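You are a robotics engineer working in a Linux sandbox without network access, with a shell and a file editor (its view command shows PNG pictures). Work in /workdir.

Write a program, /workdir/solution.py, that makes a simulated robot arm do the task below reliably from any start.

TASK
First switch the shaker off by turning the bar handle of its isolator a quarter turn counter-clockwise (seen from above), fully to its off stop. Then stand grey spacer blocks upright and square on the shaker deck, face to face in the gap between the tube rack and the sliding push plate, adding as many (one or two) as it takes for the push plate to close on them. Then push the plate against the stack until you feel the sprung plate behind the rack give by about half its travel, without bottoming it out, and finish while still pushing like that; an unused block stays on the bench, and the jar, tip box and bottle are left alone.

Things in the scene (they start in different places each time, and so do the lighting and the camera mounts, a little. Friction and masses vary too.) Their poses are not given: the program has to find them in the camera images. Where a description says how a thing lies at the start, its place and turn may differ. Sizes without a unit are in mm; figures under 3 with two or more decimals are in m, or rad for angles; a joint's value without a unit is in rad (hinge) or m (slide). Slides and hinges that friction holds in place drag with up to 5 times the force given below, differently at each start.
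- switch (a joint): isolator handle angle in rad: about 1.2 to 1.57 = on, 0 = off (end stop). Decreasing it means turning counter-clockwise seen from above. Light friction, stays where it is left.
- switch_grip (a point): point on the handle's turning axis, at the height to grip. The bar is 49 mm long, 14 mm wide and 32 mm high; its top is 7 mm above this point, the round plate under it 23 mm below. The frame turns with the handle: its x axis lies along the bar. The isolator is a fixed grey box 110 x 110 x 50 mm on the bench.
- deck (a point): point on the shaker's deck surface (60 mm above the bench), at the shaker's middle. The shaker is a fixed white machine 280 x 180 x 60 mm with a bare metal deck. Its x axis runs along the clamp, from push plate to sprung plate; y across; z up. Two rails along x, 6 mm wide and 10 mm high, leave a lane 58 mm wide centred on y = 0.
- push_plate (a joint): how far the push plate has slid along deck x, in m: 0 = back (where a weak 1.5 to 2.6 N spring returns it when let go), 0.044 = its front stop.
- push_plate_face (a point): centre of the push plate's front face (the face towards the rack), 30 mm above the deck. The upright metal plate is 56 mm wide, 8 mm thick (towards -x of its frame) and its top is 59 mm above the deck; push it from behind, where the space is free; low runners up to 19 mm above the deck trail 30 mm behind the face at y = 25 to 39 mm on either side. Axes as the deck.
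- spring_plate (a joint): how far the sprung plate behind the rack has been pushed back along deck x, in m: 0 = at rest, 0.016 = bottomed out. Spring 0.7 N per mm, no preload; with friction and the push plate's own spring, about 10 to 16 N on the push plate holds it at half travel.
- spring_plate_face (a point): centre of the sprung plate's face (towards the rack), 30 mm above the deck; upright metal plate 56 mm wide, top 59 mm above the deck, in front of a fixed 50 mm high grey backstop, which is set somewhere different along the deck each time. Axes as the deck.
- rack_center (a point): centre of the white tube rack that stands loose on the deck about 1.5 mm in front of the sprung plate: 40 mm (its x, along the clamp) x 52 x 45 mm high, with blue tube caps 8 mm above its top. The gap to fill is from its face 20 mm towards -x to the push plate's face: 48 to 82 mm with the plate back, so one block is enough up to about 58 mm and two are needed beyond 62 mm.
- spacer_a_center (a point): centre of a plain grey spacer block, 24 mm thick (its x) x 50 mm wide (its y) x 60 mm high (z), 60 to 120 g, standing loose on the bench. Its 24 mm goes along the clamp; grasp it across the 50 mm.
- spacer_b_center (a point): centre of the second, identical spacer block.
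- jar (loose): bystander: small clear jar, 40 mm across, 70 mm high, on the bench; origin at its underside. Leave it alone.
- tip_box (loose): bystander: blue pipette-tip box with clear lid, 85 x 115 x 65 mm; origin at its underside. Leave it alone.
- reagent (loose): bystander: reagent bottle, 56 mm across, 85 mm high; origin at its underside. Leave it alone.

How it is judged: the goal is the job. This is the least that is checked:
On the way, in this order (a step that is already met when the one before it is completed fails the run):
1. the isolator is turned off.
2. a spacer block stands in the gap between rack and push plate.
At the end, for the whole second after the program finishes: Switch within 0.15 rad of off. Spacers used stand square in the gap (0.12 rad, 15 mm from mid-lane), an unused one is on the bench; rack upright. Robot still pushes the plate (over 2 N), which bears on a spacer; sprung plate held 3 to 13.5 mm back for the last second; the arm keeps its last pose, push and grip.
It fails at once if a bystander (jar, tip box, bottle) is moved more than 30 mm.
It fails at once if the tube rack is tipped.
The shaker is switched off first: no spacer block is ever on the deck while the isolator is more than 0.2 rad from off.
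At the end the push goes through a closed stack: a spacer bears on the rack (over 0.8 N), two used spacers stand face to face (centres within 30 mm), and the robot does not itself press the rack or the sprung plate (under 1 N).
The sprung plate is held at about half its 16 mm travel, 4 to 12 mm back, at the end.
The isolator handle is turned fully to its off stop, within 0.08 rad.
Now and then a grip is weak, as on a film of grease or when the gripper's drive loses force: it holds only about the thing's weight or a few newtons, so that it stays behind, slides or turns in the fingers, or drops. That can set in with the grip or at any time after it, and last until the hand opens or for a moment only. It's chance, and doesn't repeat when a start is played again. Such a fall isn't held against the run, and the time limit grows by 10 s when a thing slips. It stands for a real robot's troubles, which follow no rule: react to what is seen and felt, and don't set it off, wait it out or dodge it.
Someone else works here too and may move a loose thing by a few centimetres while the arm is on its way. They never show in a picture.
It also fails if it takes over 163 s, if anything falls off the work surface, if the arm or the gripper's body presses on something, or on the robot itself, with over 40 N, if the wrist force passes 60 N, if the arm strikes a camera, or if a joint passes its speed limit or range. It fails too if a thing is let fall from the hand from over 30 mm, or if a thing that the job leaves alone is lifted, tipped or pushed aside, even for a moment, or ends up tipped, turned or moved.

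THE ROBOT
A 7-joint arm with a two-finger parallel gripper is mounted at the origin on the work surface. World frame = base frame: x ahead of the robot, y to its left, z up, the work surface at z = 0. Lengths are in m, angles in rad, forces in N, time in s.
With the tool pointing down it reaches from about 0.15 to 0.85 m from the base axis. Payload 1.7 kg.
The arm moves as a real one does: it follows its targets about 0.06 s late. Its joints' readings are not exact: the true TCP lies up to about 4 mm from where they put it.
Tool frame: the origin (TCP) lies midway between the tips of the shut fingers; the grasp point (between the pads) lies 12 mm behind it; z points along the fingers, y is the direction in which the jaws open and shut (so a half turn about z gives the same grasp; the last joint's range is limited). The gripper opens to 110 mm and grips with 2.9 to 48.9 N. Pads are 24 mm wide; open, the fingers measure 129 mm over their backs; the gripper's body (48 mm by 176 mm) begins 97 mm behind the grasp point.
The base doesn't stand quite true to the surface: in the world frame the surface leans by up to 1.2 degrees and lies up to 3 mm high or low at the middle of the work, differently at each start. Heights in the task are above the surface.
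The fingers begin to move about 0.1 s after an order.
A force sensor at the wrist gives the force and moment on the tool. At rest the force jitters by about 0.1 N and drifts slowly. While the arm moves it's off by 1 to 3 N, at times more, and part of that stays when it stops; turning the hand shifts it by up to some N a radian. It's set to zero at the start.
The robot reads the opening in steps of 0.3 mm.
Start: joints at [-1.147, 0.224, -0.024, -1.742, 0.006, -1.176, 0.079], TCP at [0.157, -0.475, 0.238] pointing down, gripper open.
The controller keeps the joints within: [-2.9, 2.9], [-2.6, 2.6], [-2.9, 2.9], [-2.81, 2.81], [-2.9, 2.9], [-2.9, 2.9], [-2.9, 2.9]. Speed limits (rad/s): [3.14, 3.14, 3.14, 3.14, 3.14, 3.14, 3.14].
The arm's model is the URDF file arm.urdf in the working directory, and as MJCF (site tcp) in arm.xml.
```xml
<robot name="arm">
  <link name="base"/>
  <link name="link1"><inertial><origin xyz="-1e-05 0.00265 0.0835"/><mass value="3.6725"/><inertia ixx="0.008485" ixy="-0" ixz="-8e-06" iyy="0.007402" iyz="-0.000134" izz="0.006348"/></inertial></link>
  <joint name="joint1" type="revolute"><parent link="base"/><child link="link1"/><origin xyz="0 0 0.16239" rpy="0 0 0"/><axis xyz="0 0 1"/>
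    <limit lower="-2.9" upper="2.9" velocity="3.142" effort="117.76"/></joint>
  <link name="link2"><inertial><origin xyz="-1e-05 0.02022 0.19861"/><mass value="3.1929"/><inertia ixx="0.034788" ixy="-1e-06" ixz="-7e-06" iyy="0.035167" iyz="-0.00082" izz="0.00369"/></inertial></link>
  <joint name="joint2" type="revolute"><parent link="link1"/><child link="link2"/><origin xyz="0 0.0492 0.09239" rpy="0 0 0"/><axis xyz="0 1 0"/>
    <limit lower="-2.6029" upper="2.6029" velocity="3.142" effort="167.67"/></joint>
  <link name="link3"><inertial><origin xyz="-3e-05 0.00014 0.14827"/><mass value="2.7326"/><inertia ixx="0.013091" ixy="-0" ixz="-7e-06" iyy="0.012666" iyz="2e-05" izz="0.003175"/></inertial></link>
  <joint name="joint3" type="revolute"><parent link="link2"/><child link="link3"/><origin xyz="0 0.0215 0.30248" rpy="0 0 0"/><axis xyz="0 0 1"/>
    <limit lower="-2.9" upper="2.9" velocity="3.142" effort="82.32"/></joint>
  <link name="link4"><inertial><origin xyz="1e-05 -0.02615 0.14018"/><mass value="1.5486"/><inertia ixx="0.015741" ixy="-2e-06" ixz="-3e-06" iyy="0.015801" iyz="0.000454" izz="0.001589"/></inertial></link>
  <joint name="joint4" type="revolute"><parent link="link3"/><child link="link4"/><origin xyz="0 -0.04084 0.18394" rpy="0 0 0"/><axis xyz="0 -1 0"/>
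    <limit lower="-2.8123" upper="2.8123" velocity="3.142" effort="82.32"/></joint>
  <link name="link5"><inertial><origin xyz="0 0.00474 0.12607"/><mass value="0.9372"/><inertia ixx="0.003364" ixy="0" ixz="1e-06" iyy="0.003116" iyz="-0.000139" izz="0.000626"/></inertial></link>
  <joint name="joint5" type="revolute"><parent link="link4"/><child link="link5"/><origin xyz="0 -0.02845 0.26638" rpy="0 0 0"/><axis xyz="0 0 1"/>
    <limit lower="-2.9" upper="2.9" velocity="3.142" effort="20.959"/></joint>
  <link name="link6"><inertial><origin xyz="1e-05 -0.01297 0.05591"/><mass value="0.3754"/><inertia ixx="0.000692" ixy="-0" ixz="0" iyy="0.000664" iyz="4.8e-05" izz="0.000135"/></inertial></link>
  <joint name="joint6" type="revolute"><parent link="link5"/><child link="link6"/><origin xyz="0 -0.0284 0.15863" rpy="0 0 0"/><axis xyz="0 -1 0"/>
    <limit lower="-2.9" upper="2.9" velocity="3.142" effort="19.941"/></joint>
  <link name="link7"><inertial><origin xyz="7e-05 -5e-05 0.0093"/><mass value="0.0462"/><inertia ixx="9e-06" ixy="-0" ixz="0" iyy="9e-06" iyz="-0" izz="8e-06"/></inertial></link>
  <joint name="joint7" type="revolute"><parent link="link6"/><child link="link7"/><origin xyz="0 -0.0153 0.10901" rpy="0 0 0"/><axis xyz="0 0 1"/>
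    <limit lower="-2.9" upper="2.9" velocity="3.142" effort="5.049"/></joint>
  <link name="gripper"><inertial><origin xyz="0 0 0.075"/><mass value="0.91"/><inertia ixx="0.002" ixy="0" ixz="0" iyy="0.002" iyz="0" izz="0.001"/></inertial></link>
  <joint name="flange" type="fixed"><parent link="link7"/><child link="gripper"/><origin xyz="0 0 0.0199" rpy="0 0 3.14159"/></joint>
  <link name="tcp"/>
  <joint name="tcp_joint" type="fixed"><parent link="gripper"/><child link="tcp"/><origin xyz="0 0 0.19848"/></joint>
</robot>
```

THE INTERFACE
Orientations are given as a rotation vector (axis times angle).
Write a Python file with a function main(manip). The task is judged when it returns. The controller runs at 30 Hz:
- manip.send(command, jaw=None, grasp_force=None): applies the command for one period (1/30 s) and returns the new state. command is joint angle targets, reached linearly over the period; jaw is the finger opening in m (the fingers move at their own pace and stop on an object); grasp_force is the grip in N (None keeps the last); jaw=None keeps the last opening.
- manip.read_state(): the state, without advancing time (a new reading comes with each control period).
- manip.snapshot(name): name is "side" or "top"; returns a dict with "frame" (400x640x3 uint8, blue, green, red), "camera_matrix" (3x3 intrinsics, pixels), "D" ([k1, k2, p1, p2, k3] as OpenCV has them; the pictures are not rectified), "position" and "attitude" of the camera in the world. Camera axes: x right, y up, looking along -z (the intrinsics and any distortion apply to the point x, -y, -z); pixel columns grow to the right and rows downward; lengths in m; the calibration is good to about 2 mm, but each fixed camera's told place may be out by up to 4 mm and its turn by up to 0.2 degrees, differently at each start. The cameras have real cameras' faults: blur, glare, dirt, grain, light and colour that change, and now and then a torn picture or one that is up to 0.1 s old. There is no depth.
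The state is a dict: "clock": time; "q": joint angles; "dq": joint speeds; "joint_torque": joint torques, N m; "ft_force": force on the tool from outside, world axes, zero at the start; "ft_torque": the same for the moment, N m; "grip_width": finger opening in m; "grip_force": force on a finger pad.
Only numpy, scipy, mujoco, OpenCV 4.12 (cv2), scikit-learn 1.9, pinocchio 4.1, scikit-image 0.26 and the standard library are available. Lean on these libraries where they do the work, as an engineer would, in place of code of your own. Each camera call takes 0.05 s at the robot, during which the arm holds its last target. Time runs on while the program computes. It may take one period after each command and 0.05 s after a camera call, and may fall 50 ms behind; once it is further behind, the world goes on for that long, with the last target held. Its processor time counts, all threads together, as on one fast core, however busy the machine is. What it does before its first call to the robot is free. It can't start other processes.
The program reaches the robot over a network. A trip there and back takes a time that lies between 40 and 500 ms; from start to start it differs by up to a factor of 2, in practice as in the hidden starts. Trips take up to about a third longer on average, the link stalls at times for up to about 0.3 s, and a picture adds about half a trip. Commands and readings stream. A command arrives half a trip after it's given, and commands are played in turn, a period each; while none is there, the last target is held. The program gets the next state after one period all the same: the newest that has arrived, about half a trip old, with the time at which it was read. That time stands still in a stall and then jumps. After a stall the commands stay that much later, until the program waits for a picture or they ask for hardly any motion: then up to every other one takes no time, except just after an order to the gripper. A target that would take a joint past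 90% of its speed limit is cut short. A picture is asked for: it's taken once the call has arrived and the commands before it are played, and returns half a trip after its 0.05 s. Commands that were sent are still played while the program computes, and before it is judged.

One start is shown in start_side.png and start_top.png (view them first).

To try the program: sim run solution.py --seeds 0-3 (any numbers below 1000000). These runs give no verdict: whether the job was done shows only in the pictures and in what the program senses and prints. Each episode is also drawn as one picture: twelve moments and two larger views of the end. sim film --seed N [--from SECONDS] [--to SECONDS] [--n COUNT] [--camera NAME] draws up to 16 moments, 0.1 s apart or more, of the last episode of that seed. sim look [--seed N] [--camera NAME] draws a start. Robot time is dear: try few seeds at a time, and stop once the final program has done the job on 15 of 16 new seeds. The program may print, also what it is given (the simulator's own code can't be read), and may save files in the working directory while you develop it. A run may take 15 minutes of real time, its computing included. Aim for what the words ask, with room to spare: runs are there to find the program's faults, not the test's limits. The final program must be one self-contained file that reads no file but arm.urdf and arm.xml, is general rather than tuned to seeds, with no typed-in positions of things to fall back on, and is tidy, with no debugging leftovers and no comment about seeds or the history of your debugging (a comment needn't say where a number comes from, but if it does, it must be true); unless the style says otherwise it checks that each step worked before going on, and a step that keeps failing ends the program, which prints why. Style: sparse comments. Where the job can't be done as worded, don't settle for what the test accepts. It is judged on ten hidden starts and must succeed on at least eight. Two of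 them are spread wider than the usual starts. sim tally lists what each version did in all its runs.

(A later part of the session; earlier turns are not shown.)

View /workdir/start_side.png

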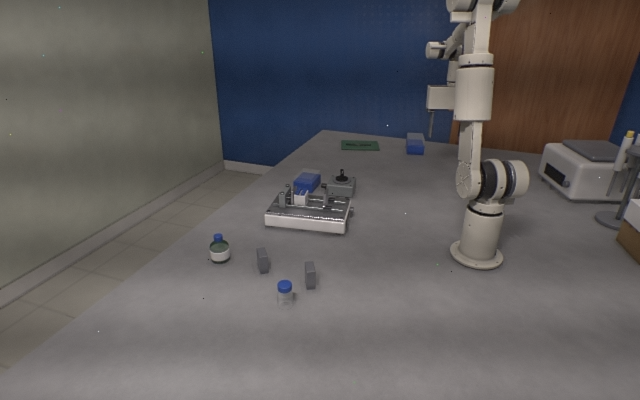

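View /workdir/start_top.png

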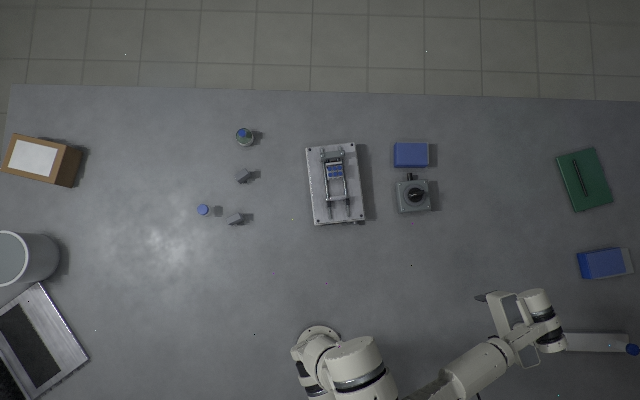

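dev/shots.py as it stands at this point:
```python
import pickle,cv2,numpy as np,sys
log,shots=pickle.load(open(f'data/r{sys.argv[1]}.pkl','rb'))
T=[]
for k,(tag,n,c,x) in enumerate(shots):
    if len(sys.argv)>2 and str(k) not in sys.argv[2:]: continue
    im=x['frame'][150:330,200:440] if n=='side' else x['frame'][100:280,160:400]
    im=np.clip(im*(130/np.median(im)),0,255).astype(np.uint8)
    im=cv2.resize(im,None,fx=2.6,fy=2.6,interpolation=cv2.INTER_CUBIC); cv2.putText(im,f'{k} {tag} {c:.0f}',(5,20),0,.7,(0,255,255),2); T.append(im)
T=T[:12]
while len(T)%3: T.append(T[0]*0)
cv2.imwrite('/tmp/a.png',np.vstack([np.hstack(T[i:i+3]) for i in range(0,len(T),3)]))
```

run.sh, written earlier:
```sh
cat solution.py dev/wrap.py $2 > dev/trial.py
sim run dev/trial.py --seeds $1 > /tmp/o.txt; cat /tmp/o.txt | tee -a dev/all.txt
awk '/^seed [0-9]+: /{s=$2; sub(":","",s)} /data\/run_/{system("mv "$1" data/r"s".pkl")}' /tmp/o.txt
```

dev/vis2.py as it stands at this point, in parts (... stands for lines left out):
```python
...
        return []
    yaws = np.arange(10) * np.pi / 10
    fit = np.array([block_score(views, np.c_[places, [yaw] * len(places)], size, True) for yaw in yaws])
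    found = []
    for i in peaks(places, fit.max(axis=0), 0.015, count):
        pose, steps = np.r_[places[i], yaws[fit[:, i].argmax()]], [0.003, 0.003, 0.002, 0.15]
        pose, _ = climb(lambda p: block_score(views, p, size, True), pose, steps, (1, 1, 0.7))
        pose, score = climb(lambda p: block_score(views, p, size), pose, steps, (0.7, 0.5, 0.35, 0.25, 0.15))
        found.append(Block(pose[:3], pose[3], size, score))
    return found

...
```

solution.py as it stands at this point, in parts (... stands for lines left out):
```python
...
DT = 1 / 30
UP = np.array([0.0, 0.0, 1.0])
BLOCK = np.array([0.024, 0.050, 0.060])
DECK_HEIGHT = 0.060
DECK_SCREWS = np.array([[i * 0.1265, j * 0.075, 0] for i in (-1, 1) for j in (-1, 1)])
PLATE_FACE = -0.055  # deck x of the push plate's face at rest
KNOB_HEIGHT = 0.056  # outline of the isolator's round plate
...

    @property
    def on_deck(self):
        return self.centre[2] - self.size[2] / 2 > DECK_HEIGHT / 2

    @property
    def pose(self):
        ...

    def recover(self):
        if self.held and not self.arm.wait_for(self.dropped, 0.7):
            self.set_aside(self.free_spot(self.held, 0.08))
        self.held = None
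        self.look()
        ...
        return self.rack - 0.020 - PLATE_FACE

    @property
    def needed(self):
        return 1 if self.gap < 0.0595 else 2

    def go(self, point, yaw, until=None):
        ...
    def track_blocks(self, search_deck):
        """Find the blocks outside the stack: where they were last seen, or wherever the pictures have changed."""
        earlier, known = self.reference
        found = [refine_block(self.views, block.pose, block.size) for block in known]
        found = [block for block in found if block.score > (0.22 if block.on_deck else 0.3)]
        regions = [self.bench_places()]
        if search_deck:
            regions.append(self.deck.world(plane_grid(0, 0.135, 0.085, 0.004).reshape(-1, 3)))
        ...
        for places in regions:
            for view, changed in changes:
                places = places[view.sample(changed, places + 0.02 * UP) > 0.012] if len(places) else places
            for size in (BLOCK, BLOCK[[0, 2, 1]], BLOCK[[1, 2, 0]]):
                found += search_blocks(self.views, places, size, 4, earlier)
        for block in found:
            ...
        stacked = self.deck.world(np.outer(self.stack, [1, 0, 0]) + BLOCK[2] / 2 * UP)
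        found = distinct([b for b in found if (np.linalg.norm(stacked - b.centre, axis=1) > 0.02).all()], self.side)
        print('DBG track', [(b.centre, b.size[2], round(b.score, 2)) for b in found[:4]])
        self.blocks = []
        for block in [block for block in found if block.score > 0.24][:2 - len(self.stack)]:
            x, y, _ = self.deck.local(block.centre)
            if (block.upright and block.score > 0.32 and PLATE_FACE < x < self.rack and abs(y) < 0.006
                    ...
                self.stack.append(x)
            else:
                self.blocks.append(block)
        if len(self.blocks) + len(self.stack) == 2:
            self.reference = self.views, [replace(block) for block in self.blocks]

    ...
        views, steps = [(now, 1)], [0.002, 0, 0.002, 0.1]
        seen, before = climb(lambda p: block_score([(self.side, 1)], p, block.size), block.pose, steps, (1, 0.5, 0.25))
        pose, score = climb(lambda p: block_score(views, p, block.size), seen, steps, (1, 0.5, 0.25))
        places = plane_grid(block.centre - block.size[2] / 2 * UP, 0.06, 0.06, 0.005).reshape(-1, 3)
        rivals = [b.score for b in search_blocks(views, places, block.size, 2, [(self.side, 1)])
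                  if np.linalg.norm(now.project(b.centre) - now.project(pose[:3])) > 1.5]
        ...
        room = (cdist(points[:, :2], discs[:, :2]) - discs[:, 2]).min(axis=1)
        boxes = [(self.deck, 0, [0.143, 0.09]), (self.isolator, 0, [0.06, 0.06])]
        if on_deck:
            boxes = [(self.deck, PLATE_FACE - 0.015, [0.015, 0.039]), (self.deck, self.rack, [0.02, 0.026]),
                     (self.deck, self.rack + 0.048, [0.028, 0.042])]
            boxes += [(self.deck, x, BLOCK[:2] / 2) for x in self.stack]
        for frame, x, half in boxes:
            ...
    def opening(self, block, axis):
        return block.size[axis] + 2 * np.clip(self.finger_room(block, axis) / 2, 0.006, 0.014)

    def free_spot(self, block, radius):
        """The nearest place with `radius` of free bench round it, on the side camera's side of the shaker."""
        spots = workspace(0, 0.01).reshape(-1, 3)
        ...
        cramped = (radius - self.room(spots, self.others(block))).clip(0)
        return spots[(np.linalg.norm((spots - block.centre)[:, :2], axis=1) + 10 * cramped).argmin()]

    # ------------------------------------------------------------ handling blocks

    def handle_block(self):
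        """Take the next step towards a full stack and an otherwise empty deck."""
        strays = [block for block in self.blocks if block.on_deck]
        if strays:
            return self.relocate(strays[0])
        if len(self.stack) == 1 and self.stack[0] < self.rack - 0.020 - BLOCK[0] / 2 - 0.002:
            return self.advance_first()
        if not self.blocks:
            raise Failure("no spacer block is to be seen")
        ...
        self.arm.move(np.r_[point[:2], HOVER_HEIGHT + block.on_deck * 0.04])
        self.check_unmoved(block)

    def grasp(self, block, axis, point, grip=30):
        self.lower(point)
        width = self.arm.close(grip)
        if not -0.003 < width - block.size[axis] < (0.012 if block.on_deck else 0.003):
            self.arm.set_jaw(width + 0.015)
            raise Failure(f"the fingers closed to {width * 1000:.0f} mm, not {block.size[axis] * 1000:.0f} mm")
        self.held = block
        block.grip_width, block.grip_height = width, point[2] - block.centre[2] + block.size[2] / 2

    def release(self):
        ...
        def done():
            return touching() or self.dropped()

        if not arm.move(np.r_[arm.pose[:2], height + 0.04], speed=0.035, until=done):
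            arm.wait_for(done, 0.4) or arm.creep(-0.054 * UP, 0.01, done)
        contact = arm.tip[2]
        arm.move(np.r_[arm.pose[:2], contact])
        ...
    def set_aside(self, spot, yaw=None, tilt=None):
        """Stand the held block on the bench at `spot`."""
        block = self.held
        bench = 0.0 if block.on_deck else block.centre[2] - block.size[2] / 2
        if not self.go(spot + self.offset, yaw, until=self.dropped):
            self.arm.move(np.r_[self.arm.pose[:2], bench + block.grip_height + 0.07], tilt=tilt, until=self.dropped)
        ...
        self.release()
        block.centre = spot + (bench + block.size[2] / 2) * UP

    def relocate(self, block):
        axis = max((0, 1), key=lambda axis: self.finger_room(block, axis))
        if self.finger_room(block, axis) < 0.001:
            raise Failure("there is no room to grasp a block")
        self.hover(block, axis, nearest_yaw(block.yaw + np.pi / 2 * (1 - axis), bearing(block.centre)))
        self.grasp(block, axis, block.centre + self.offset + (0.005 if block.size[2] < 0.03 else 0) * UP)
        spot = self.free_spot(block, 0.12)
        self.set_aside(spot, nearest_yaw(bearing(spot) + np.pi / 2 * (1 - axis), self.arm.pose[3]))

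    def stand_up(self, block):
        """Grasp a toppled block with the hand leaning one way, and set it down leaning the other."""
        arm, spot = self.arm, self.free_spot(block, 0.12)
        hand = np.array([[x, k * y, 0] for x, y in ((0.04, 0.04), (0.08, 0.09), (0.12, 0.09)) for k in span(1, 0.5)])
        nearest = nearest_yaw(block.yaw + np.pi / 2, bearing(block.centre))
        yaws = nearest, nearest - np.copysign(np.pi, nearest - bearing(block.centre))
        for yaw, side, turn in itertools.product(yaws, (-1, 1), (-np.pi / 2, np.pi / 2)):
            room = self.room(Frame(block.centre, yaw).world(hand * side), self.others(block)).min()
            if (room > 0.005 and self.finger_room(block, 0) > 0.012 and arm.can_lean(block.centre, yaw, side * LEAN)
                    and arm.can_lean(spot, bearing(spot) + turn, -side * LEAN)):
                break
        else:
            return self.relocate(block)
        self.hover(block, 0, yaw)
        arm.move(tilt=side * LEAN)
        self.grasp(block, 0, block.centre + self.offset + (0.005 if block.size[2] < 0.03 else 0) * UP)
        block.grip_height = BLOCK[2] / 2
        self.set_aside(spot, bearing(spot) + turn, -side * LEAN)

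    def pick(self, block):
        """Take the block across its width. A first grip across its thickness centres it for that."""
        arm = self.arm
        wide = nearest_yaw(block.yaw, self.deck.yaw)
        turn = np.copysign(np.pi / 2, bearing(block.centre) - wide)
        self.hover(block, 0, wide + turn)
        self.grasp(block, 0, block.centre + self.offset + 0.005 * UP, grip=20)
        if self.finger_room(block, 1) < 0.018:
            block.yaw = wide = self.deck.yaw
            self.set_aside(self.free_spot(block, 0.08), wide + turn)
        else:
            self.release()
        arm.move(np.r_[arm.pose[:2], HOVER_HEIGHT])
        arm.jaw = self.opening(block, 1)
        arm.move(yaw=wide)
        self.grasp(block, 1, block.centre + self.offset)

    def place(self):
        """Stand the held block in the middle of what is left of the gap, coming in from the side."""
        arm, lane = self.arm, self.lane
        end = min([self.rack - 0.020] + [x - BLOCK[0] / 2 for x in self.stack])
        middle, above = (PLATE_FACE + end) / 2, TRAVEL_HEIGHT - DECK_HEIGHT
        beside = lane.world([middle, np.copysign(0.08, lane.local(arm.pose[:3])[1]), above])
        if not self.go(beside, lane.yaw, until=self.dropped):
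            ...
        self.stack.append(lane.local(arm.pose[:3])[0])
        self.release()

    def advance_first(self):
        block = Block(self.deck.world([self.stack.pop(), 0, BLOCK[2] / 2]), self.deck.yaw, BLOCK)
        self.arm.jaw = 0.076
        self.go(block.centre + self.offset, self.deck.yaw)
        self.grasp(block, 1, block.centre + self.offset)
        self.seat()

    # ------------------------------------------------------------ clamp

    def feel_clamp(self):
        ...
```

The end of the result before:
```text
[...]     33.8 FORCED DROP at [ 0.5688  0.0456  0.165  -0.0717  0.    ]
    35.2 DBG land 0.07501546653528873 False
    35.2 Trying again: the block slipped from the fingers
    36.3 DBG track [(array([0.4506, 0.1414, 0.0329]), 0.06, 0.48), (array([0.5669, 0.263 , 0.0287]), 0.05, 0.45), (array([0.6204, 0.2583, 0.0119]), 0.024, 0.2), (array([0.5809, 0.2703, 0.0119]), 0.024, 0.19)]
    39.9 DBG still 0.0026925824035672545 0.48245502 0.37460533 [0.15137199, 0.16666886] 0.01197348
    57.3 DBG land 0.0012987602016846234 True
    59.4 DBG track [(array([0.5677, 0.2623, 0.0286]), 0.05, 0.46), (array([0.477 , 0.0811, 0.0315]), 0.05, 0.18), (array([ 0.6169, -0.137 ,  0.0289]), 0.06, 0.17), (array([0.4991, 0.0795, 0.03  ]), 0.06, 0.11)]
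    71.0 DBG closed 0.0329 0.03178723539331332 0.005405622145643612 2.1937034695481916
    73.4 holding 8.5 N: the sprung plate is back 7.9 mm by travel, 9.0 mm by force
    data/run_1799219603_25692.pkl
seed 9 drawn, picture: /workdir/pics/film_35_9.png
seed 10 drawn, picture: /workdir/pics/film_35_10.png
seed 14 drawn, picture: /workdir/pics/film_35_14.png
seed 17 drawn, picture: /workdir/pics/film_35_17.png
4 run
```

```bash
cd /workdir; python dev/shots.py 10 8 10; cp /tmp/a.png /tmp/b.png; python dev/shots.py 14 14 17 18 21 22 26; sim film --seed 14 --from 90 --to 106 --n 16
```

View /tmp/a.png

View /tmp/b.png

```text
picture: /workdir/pics/part_0_14.png
```

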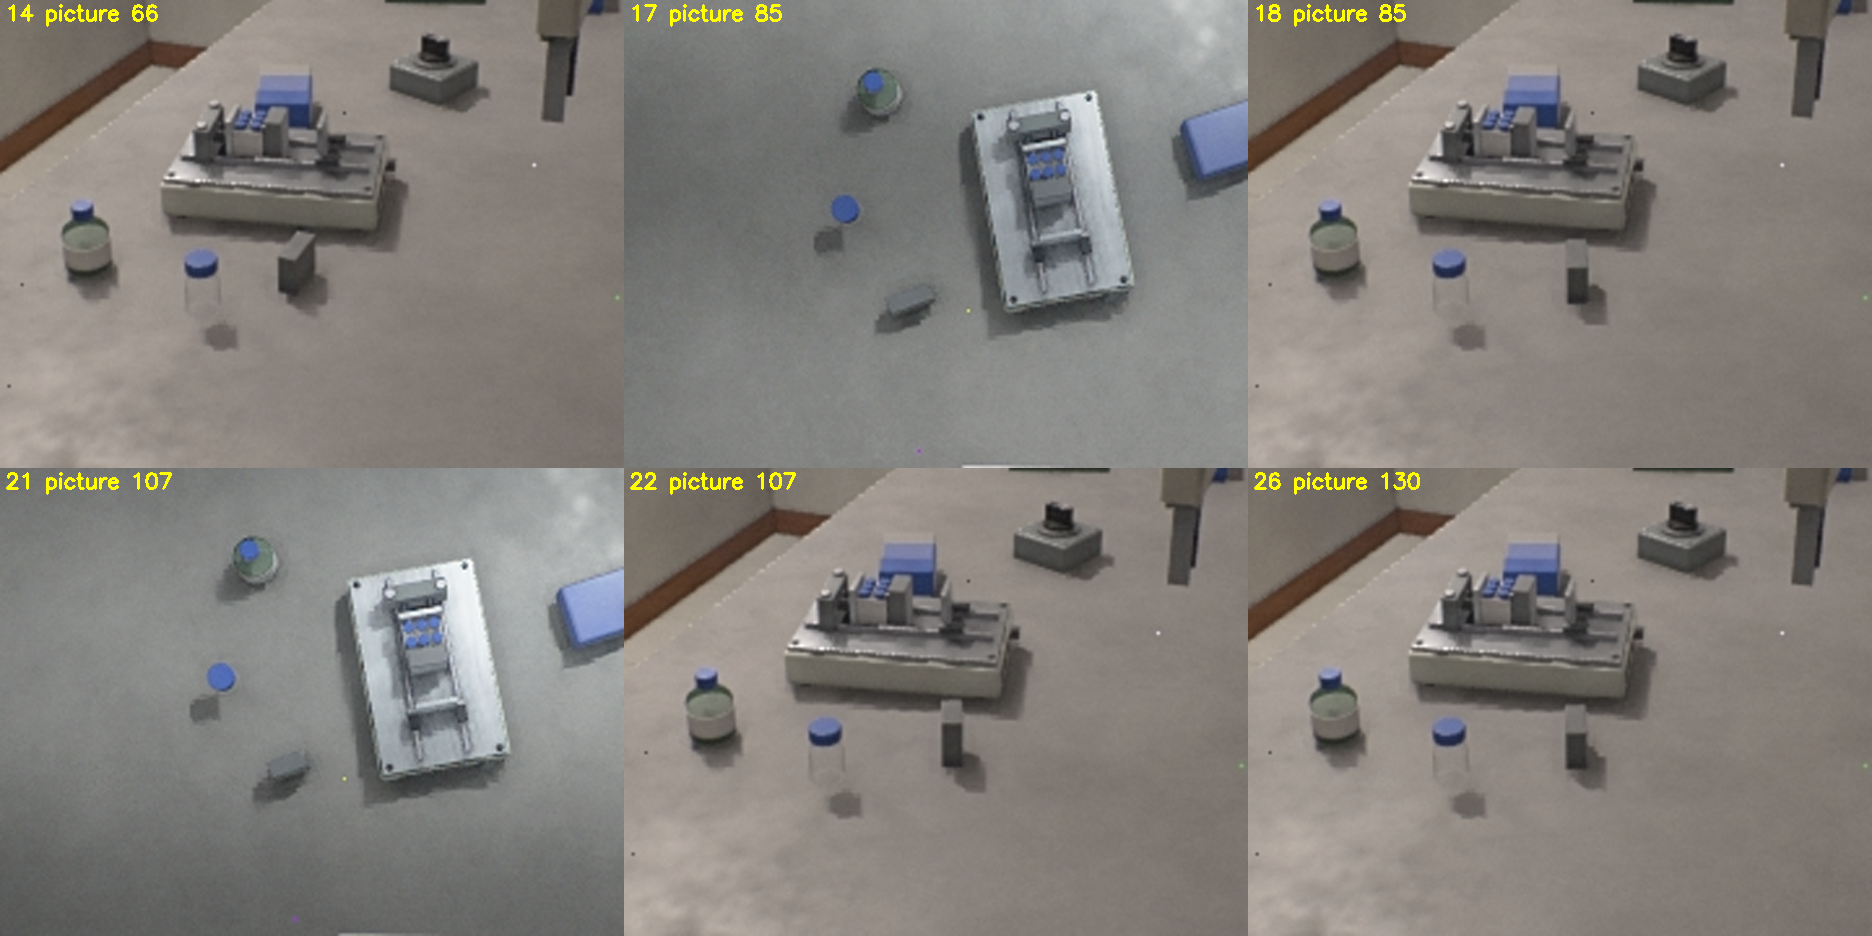

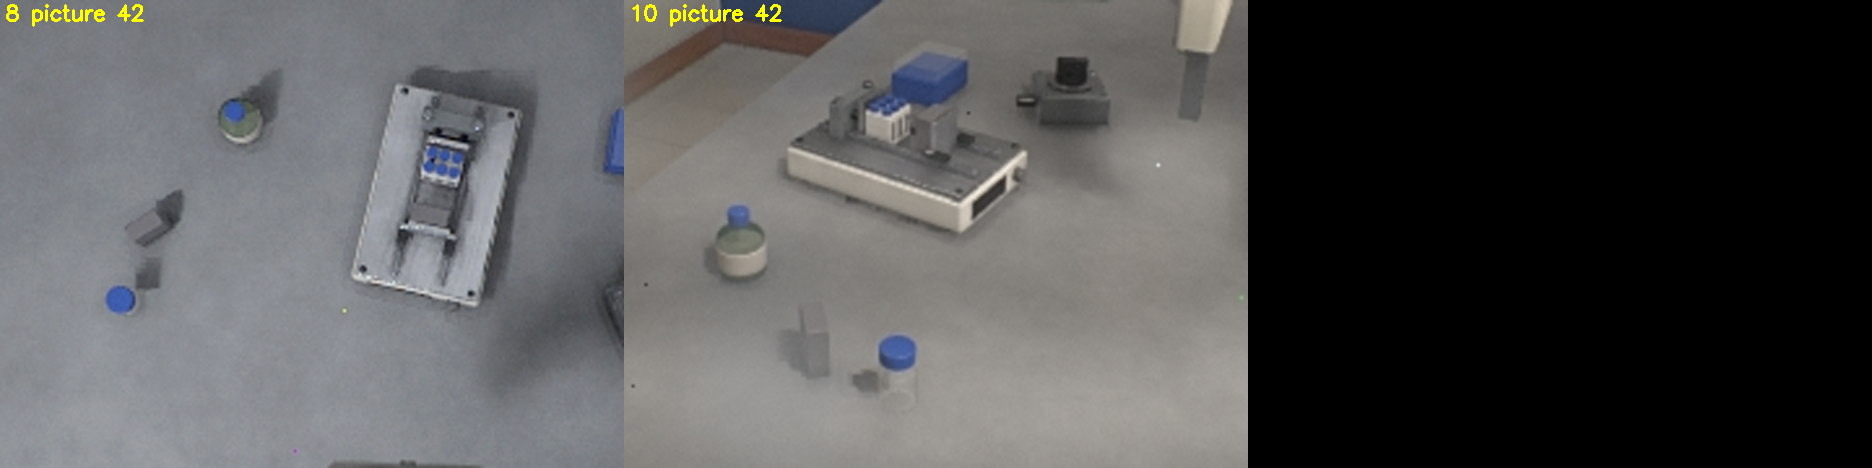

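```bash
cd /workdir; python - <<'E'
s=open('solution.py').read()
def rep(a,b):
    global s
    assert a in s,a
    s=s.replace(a,b)
rep("DECK_HEIGHT = 0.060\n","RESTS = BLOCK, BLOCK[[0, 2, 1]], BLOCK[[1, 2, 0]]  # upright, on edge, flat\nDECK_HEIGHT = 0.060\n")
rep('''        found = [refine_block(self.views, block.pose, block.size) for block in known]
        found = [block for block in found if block.score > (0.22 if block.on_deck else 0.3)]
''','''        found = []
        for old, size in itertools.product(known + self.blocks, RESTS):
            places = plane_grid(old.foot, 0.008, 0.008, 0.004).reshape(-1, 3)
            found += search_blocks(self.views, places, size, 1)
            found[-1].score += 0.02 * (old in self.blocks and old.size is size) - 0.05 * (not old.on_deck)
''')
rep("for size in (BLOCK, BLOCK[[0, 2, 1]], BLOCK[[1, 2, 0]]):","for size in RESTS:")
rep('''        return self.centre[2] - self.size[2] / 2 > DECK_HEIGHT / 2
''','''        return self.foot[2] > DECK_HEIGHT / 2

    @property
    def foot(self):
        return self.centre - self.size[2] / 2 * UP
''')
rep("plane_grid(block.centre - block.size[2] / 2 * UP, 0.06","plane_grid(block.foot, 0.06")
rep("bench = 0.0 if block.on_deck else block.centre[2] - block.size[2] / 2","bench = 0.0 if block.on_deck else block.foot[2]")
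rep("point[2] - block.centre[2] + block.size[2] / 2","point[2] - block.foot[2]")
a=s.index("        self.blocks = []\n        for block in [block"); b=s.index("        if len(self.blocks) + len(self.stack) == 2")
s=s[:a]+"        self.blocks = [block for block in found if block.score > 0.23][:2 - len(self.stack)]\n"+s[b:]
rep('''        if strays:
            return self.relocate(strays[0])
        if len(self.stack) == 1 and self.stack[0] < self.rack - 0.020 - BLOCK[0] / 2 - 0.002:
            return self.advance_first()
''','''        if strays:
            block = max(strays, key=lambda b: self.deck.local(b.centre)[0])
            return self.reseat(block) if self.fits_stack(block) else self.relocate(block)
''')
a=s.index("    def advance_first"); b=s.index("    # ------------------------------------------------------------ clamp")
s=s[:a]+'''    def fits_stack(self, block):
        x, y, _ = self.deck.local(block.centre)
        return (len(self.stack) < self.needed and block.upright and PLATE_FACE < x < self.gap_end
                and abs(y) < 0.014 and abs(wrap(block.yaw - self.deck.yaw, np.pi)) < 0.35)

    def reseat(self, block):
        """Square up a block that fell into the gap."""
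        arm, lane = self.arm, self.lane
        x, y, _ = self.deck.local(block.centre)
        x = np.clip(x, PLATE_FACE + PAD / 2 + 0.003, self.gap_end - PAD / 2 - 0.002)
        block.centre = self.deck.world([x, y, BLOCK[2] / 2])
        arm.jaw = 0.085
        self.go(block.centre + self.offset, lane.yaw)
        self.grasp(block, 1, block.centre + self.offset)
        arm.shift(0.014 * UP)
        arm.move(lane.world([x, 0, BLOCK[2] / 2 + 0.014]))
        self.land(lane.origin[2])
        self.seat()

'''+s[b:]
rep('''        end = min([self.rack - 0.020] + [x - BLOCK[0] / 2 for x in self.stack])
        middle, above = (PLATE_FACE + end) / 2,''','''        middle, above = (PLATE_FACE + self.gap_end) / 2,''')
rep('''    @property
    def needed(self):''','''    @property
    def gap_end(self):
        return min([self.rack - 0.020] + [x - BLOCK[0] / 2 for x in self.stack])

    @property
    def needed(self):''')
rep("np.r_[arm.pose[:2], height + 0.04], speed=0.035, until=done):\n            arm.wait_for(done, 0.4) or arm.creep(-0.054 * UP, 0.01, done)",
    "np.r_[arm.pose[:2], min(arm.pose[2], height + 0.04)], speed=0.035, until=done):\n            if not arm.wait_for(done, 0.3):\n                arm.creep((height - 0.014 - arm.pose[2]) * UP, 0.011, done)")
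rep('''[(self.deck, PLATE_FACE - 0.015, [0.015, 0.039]), (self.deck, self.rack, [0.02, 0.026]),
                     (self.deck, self.rack + 0.048, [0.028, 0.042])]''','''[(self.deck, PLATE_FACE - 0.004, [0.004, 0.028]), (self.deck, self.rack, [0.02, 0.026]),
                     (self.deck, self.rack + 0.048, [0.028, 0.042])]''')
a=s.index("    def free_spot"); b=s.index("    # ------------------------------------------------------------ handling")
s=s[:a]+'''    def free_spots(self, block, radius):
        """Places with `radius` of free bench round them, nearest first, where both cameras see well."""
        spots = workspace(0, 0.01).reshape(-1, 3)
        near_side = (spots[:, 1] - self.deck.origin[1]) * self.side.position[1] > 0
        spots = spots[near_side & (np.linalg.norm(spots, axis=1) < 0.68) & (spots[:, 0] > 0.28)]
        cramped = (radius - self.room(spots, self.others(block))).clip(0)
        return spots[peaks(spots, -np.linalg.norm((spots - block.centre)[:, :2], axis=1) - 10 * cramped, 0.03, 20)]

    def lean_for(self, block, centre, yaw):
        """A tool yaw and lean with which the hand has room to take the toppled block at this pose, if any."""
        hand = np.array([[x, k * y, 0] for x, y in ((0.04, 0.04), (0.08, 0.09), (0.12, 0.09)) for k in span(1, 0.5)])
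        yaw = nearest_yaw(yaw + np.pi / 2, bearing(centre))
        for yaw, side in itertools.product((yaw, yaw - np.copysign(np.pi, yaw - bearing(centre))), (-1, 1)):
            room = self.room(Frame(centre, yaw).world(hand * side), self.others(block)).min()
            if room > 0.005 and self.arm.can_lean(centre, yaw, side * LEAN):
                return yaw, side * LEAN
        return None

'''+s[b:]
s=s.replace("self.free_spot(self.held, 0.08)","self.free_spots(self.held, 0.08)[0]").replace("self.free_spot(block, 0.08)","self.free_spots(block, 0.08)[0]")
a=s.index("    def relocate"); b=s.index("    def pick")
s=s[:a]+'''    def relocate(self, block):
        """Move a block to open bench, its long side across the arm's reach, where it can be stood up if need be."""
        axis = max((0, 1), key=lambda axis: self.finger_room(block, axis))
        if self.finger_room(block, axis) < 0.001:
            raise Failure("there is no room to grasp a block")
        spots = self.free_spots(block, 0.1)
        spot = next((s for s in spots if block.upright or self.lean_for(block, s + 0.015 * UP, bearing(s))), spots[0])
        quarter = np.pi / 2 * (1 - axis)
        self.hover(block, axis, nearest_yaw(block.yaw + quarter, bearing(block.centre)))
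        self.grasp(block, axis)
        self.set_aside(spot, nearest_yaw(bearing(spot) + quarter, self.arm.pose[3]))

    def stand_up(self, block):
        """Grasp a toppled block with the hand leaning one way, and set it down leaning the other."""
        lean = self.lean_for(block, block.centre, block.yaw)
        if not lean or self.finger_room(block, 0) < 0.012:
            return self.relocate(block)
        yaw, tilt = lean
        for spot, turn in itertools.product(self.free_spots(block, 0.11), (-np.pi / 2, np.pi / 2)):
            if self.arm.can_lean(spot + 0.03 * UP, bearing(spot) + turn, -tilt):
                break
        else:
            raise Failure("there is nowhere to stand a toppled block up")
        self.hover(block, 0, yaw)
        self.arm.move(tilt=tilt)
        self.grasp(block, 0)
        block.centre, block.size, block.grip_height = block.foot + BLOCK[2] / 2 * UP, BLOCK, BLOCK[2] / 2
        self.set_aside(spot, bearing(spot) + turn, -tilt)

'''+s[b:]
rep('''    def grasp(self, block, axis, point, grip=30):
        self.lower(point)
        width = self.arm.close(grip)
''','''    def grasp(self, block, axis):
        point = block.foot + self.offset + max(block.size[2] / 2, 0.017) * UP
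        self.lower(point)
        width = self.arm.close(30)
''')
rep("self.grasp(block, 0, block.centre + self.offset + 0.005 * UP, grip=20)","self.grasp(block, 0)")
s=s.replace("self.grasp(block, 1, block.centre + self.offset)","self.grasp(block, 1)")
rep("point[2] - block.foot[2]","self.arm.pose[2] - block.foot[2]")
open('solution.py','w').write(s)
E
sed -n '/def track_blocks/,/def behind/p' solution.py; bash dev/run.sh 9,10,14 dev/d1.py | grep -v "DBG \(\[\|drag\|offset\|first\)" | cut -c1-300
```

```text
    def track_blocks(self, search_deck):
        """Find the blocks outside the stack: where they were last seen, or wherever the pictures have changed."""
        earlier, known = self.reference
        found = []
        for old, size in itertools.product(known + self.blocks, RESTS):
            places = plane_grid(old.foot, 0.008, 0.008, 0.004).reshape(-1, 3)
            found += search_blocks(self.views, places, size, 1)
            found[-1].score += 0.02 * (old in self.blocks and old.size is size) - 0.05 * (not old.on_deck)
        regions = [self.bench_places()]
        if search_deck:
            regions.append(self.deck.world(plane_grid(0, 0.135, 0.085, 0.004).reshape(-1, 3)))
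        changes = [(view, change(view, old)) for (view, _), (old, _) in zip(self.views, earlier)]
        for places in regions:
            for view, changed in changes:
                places = places[view.sample(changed, places + 0.02 * UP) > 0.012] if len(places) else places
            for size in RESTS:
                found += search_blocks(self.views, places, size, 4, earlier)
        for block in found:
            block.score += 0.02 * block.upright - 0.06 * self.behind_shaker(block)
        stacked = self.deck.world(np.outer(self.stack, [1, 0, 0]) + BLOCK[2] / 2 * UP)
        found = distinct([b for b in found if (np.linalg.norm(stacked - b.centre, axis=1) > 0.02).all()], self.side)
        print('DBG track', [(b.centre, b.size[2], round(b.score, 2)) for b in found[:4]])
        self.blocks = [block for block in found if block.score > 0.23][:2 - len(self.stack)]
        if len(self.blocks) + len(self.stack) == 2:
            self.reference = self.views, [replace(block) for block in self.blocks]

    def behind_shaker(self, block):
seed 9: ran (181.82 s, 5.07 s of it while the program computed)
  peaks (forces smoothed over 0.04 s; joint_speed as a share of its limit): {'wrist_N': 18.72, 'joint_speed': 0.63}; upsets: ['spacer_a was moved 22 mm at 26.8 s']
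  printed:
    0.0 gap 72.6 mm: 2 block(s)
    14.2 isolator at its stop, seen 0.07 rad from off
    27.1 DBG still 0.0007071067811865482 0.5227651 0.4010033 [0.4556089, 0.45698756] 0.009034432
    27.1 Trying again: something has been moved
    29.5 DBG track [(array([0.485 , 0.2083, 0.031 ]), 0.06, 0.43), (array([0.533 , 0.2455, 0.0282]), 0.06, 0.43), (array([0.5461, 0.2559, 0.0116]), 0.024, 0.27), (array([0.5668, 0.2043, 0.0101]), 0.024, 0.26)]
    34.0 DBG still 0.0015811388300841385 0.5030675 0.38021395 [0.2247378, 0.16292267] 0.0019059221
    44.4 FORCED DROP at [0.5688 0.0181 0.165  0.1554 0.    ]
    45.6 DBG land 0.0749077950382668 False
    45.6 Trying again: the block slipped from the fingers
    46.8 DBG track [(array([0.4843, 0.209 , 0.0308]), 0.06, 0.43), (array([ 0.5788, -0.0329,  0.0907]), 0.06, 0.33), (array([ 0.5566, -0.0294,  0.0891]), 0.06, 0.21), (array([0.4959, 0.1757, 0.0331]), 0.06, 0.2)]
    54.4 Trying again: the fingers closed to 67 mm, not 50 mm
    56.2 DBG track [(array([0.4834, 0.2108, 0.032 ]), 0.06, 0.43), (array([ 0.577 , -0.029 ,  0.0923]), 0.06, 0.33), (array([ 0.2812, -0.237 ,  0.0324]), 0.05, 0.19), (array([ 0.275 , -0.1132,  0.0297]), 0.06, 0.16)]
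    63.4 Trying again: the fingers closed to 67 mm, not 50 mm
    65.1 DBG track [(array([0.4842, 0.2098, 0.031 ]), 0.06, 0.43), (array([ 0.5775, -0.025 ,  0.0898]), 0.06, 0.32), (array([ 0.5994, -0.0739,  0.0943]), 0.06, 0.15), (array([ 0.589 , -0.022 ,  0.0707]), 0.024, 0.09)]
    72.2 Trying again: the fingers closed to 66 mm, not 50 mm
    74.0 DBG track [(array([0.4846, 0.2092, 0.0308]), 0.06, 0.42), (array([ 0.58  , -0.0249,  0.0923]), 0.06, 0.35), (array([ 0.5883, -0.0285,  0.0687]), 0.024, 0.16), (array([ 0.5572, -0.0332,  0.0897]), 0.05, 0.15)]
    78.1 DBG still 0.0007071067811865089 0.34585714 0.32263076 [0.14279656] 0.032523762
    90.8 DBG land -0.007623157694477967 True
    92.7 DBG track [(array([0.4834, 0.2104, 0.0319]), 0.06, 0.45), (array([ 0.3466, -0.0063,  0.0302]), 0.05, 0.37), (array([ 0.5741, -0.0305,  0.0746]), 0.024, 0.32), (array([ 0.3215, -0.0478,  0.0163]), 0.05, 0.24)]
    97.1 DBG still 0.0005000000000000004 0.5318549 0.4136812 [0.17848714] 0.0055083777
    114.5 DBG land 0.0023732793271084573 True
    117.9 DBG track [(array([ 0.3465, -0.0064,  0.0304]), 0.05, 0.38), (array([ 0.6491, -0.1408,  0.0309]), 0.05, 0.2), (array([0.3401, 0.0047, 0.0146]), 0.024, 0.17), (array([ 0.6578, -0.1131,  0.0239]), 0.05, 0.11)]
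    122.1 DBG still 0.0007071067811865482 0.43947247 0.36742982 [0.21957311, 0.19313097] 0.0022655232
    139.2 DBG land -0.0063321409994277 True
    142.6 DBG track [(array([0.3521, 0.1138, 0.0359]), 0.06, 0.38), (array([0.3645, 0.0649, 0.0317]), 0.06, 0.3), (array([0.3474, 0.0621, 0.0204]), 0.024, 0.27), (array([0.3892, 0.0644, 0.0316]), 0.06, 0.24)]
    146.8 DBG still 0.0011180339887498958 0.43318614 0.3820555 [0.23948728, 0.20947357] 0.0037036722
    164.0 DBG land 0.004965932161664327 True
    166.1 DBG track [(array([ 0.6049, -0.1287,  0.0353]), 0.06, 0.19), (array([ 0.6496, -0.1219,  0.0332]), 0.06, 0.14), (array([ 0.6691, -0.1323,  0.0087]), 0.024, 0.08), (array([ 0.6347, -0.1335,  0.026 ]), 0.05, 0.07)]
    177.6 DBG closed 0.026099999999999998 0.024789415508169873 0.005549019599543156 2.584608775421944
    180.0 holding 8.5 N: the sprung plate is back 7.8 mm by travel, 8.5 mm by force
    data/run_1799219861_2056.pkl
seed 10: stopped at 163.01 s: out of time (163.01 s, 4.79 s of it while the program computed)
  peaks (forces smoothed over 0.04 s; joint_speed as a share of its limit): {'wrist_N': 19.45, 'joint_speed': 0.63}
  printed:
    0.0 gap 65.8 mm: 2 block(s)
    14.0 isolator at its stop, seen -0.09 rad from off
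    27.4 DBG still 0.0026925824035672545 0.47664914 0.5039724 [0.29202762, 0.19218284] 0.014879941
    39.1 FORCED DROP at [ 0.5774 -0.0264  0.165  -0.203   0.    ]
    40.5 DBG land 0.06576838353006365 False
    40.5 Trying again: the block slipped from the fingers
    42.0 DBG track [(array([0.5407, 0.369 , 0.0334]), 0.06, 0.37), (array([ 0.5733, -0.0046,  0.0894]), 0.06, 0.2), (array([0.5489, 0.3813, 0.0139]), 0.024, 0.19), (array([ 0.3241, -0.1473,  0.0387]), 0.06, 0.14)]
    47.6 DBG still 0.0010000000000000009 0.33610433 0.36940524 [0.21127059] 0.0089131715
    61.0 DBG land 0.05860633573450866 True
    61.0 Trying again: the block met something on the way down
    71.0 DBG land -0.004179400505338535 False
    73.8 DBG track [(array([0.5394, 0.3743, 0.0325]), 0.06, 0.39), (array([0.55  , 0.3824, 0.0102]), 0.024, 0.21), (array([ 0.5843, -0.0205,  0.0719]), 0.024, 0.19), (array([ 0.3499, -0.1642,  0.0256]), 0.06, 0.15)]
    79.2 DBG still 0.0014142135623730963 0.49484426 0.46612403 [0.1522477] 0.013066821
    92.6 DBG land 0.05737097353897633 True
    92.6 Trying again: the block met something on the way down
    102.6 DBG land -0.003094120134675138 False
    105.4 DBG track [(array([0.5386, 0.3739, 0.0336]), 0.06, 0.42), (array([0.55  , 0.382 , 0.0107]), 0.024, 0.22), (array([ 0.5836, -0.0183,  0.0736]), 0.024, 0.2), (array([ 0.5631, -0.0295,  0.0944]), 0.06, 0.18)]
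    110.8 DBG still 0.0015811388300842086 0.50089926 0.42749706 [0.16395716] 0.0102635715
    124.2 DBG land 0.058622619209140414 True
    124.2 Trying again: the block met something on the way down
    134.1 DBG land -0.003687654311170449 True
    136.9 DBG track [(array([0.5388, 0.3715, 0.0333]), 0.06, 0.4), (array([0.5534, 0.378 , 0.0094]), 0.024, 0.21), (array([ 0.5937, -0.0229,  0.0803]), 0.05, 0.19), (array([ 0.5689, -0.0063,  0.093 ]), 0.06, 0.18)]
    142.4 DBG still 0.0010000000000000009 0.5009292 0.43219814 [0.1368333] 0.010896092
    155.8 DBG land 0.05850520081290567 True
    155.8 Trying again: the block met something on the way down
    data/run_1799219861_2058.pkl
seed 14: ran (127.8 s, 2.21 s of it while the program computed)
  peaks (forces smoothed over 0.04 s; joint_speed as a share of its limit): {'wrist_N': 19.63, 'joint_speed': 0.63}
  printed:
    0.0 gap 70.2 mm: 2 block(s)
    14.0 isolator at its stop, seen 0.00 rad from off
    27.1 DBG still 0.0005000000000000004 0.5466447 0.5470218 [0.20236538] 0.008280468
    37.0 FORCED DROP at [0.4552 0.2277 0.165  0.8506 0.    ]
    38.2 Trying again: the block slipped from the fingers
    39.4 DBG track [(array([0.4315, 0.4006, 0.0287]), 0.06, 0.41), (array([0.4729, 0.1792, 0.0266]), 0.05, 0.41), (array([0.4248, 0.3989, 0.005 ]), 0.024, 0.2), (array([0.4274, 0.1526, 0.0108]), 0.024, 0.16)]
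    44.3 DBG still 0.0020615528128088323 0.41416633 0.4580359 [0.17752576] 0.005640276
    62.4 DBG land 0.0026758483789242338 True
    65.8 DBG track [(array([0.4733, 0.1787, 0.0268]), 0.05, 0.4), (array([0.4385, 0.4027, 0.0296]), 0.06, 0.07), (array([0.4294, 0.3957, 0.0057]), 0.024, 0.03)]
    70.0 DBG still 0.001581138830084191 0.46735469 0.48049358 [0.18663262] 0.0044910135
    84.1 DBG land 0.0029071439417658607 True
    87.4 DBG track [(array([0.4686, 0.1729, 0.0292]), 0.06, 0.42), (array([0.4818, 0.2111, 0.0264]), 0.06, 0.26), (array([0.5011, 0.1973, 0.0347]), 0.06, 0.25), (array([0.481 , 0.1729, 0.0098]), 0.024, 0.24)]
    92.0 DBG still 0.0007071067811865482 0.477802 0.52570045 [0.22613183] 0.0036301883
    109.7 DBG land 0.0015215208655316725 True
    111.9 DBG track [(array([0.5025, 0.0749, 0.0266]), 0.06, 0.19), (array([0.4928, 0.1168, 0.0152]), 0.024, 0.17), (array([0.4841, 0.1785, 0.0292]), 0.06, 0.16), (array([0.4814, 0.0708, 0.0263]), 0.06, 0.15)]
    123.6 DBG closed 0.0237 0.022384168168488847 0.0056101045189297025 2.486589239216399
    126.0 holding 8.5 N: the sprung plate is back 7.8 mm by travel, 8.5 mm by force
    data/run_1799219818_2057.pkl
seed 9 drawn, picture: /workdir/pics/film_38_9.png
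seed 10 drawn, picture: /workdir/pics/film_38_10.png
seed 14 drawn, picture: /workdir/pics/film_38_14.png
3 run
```

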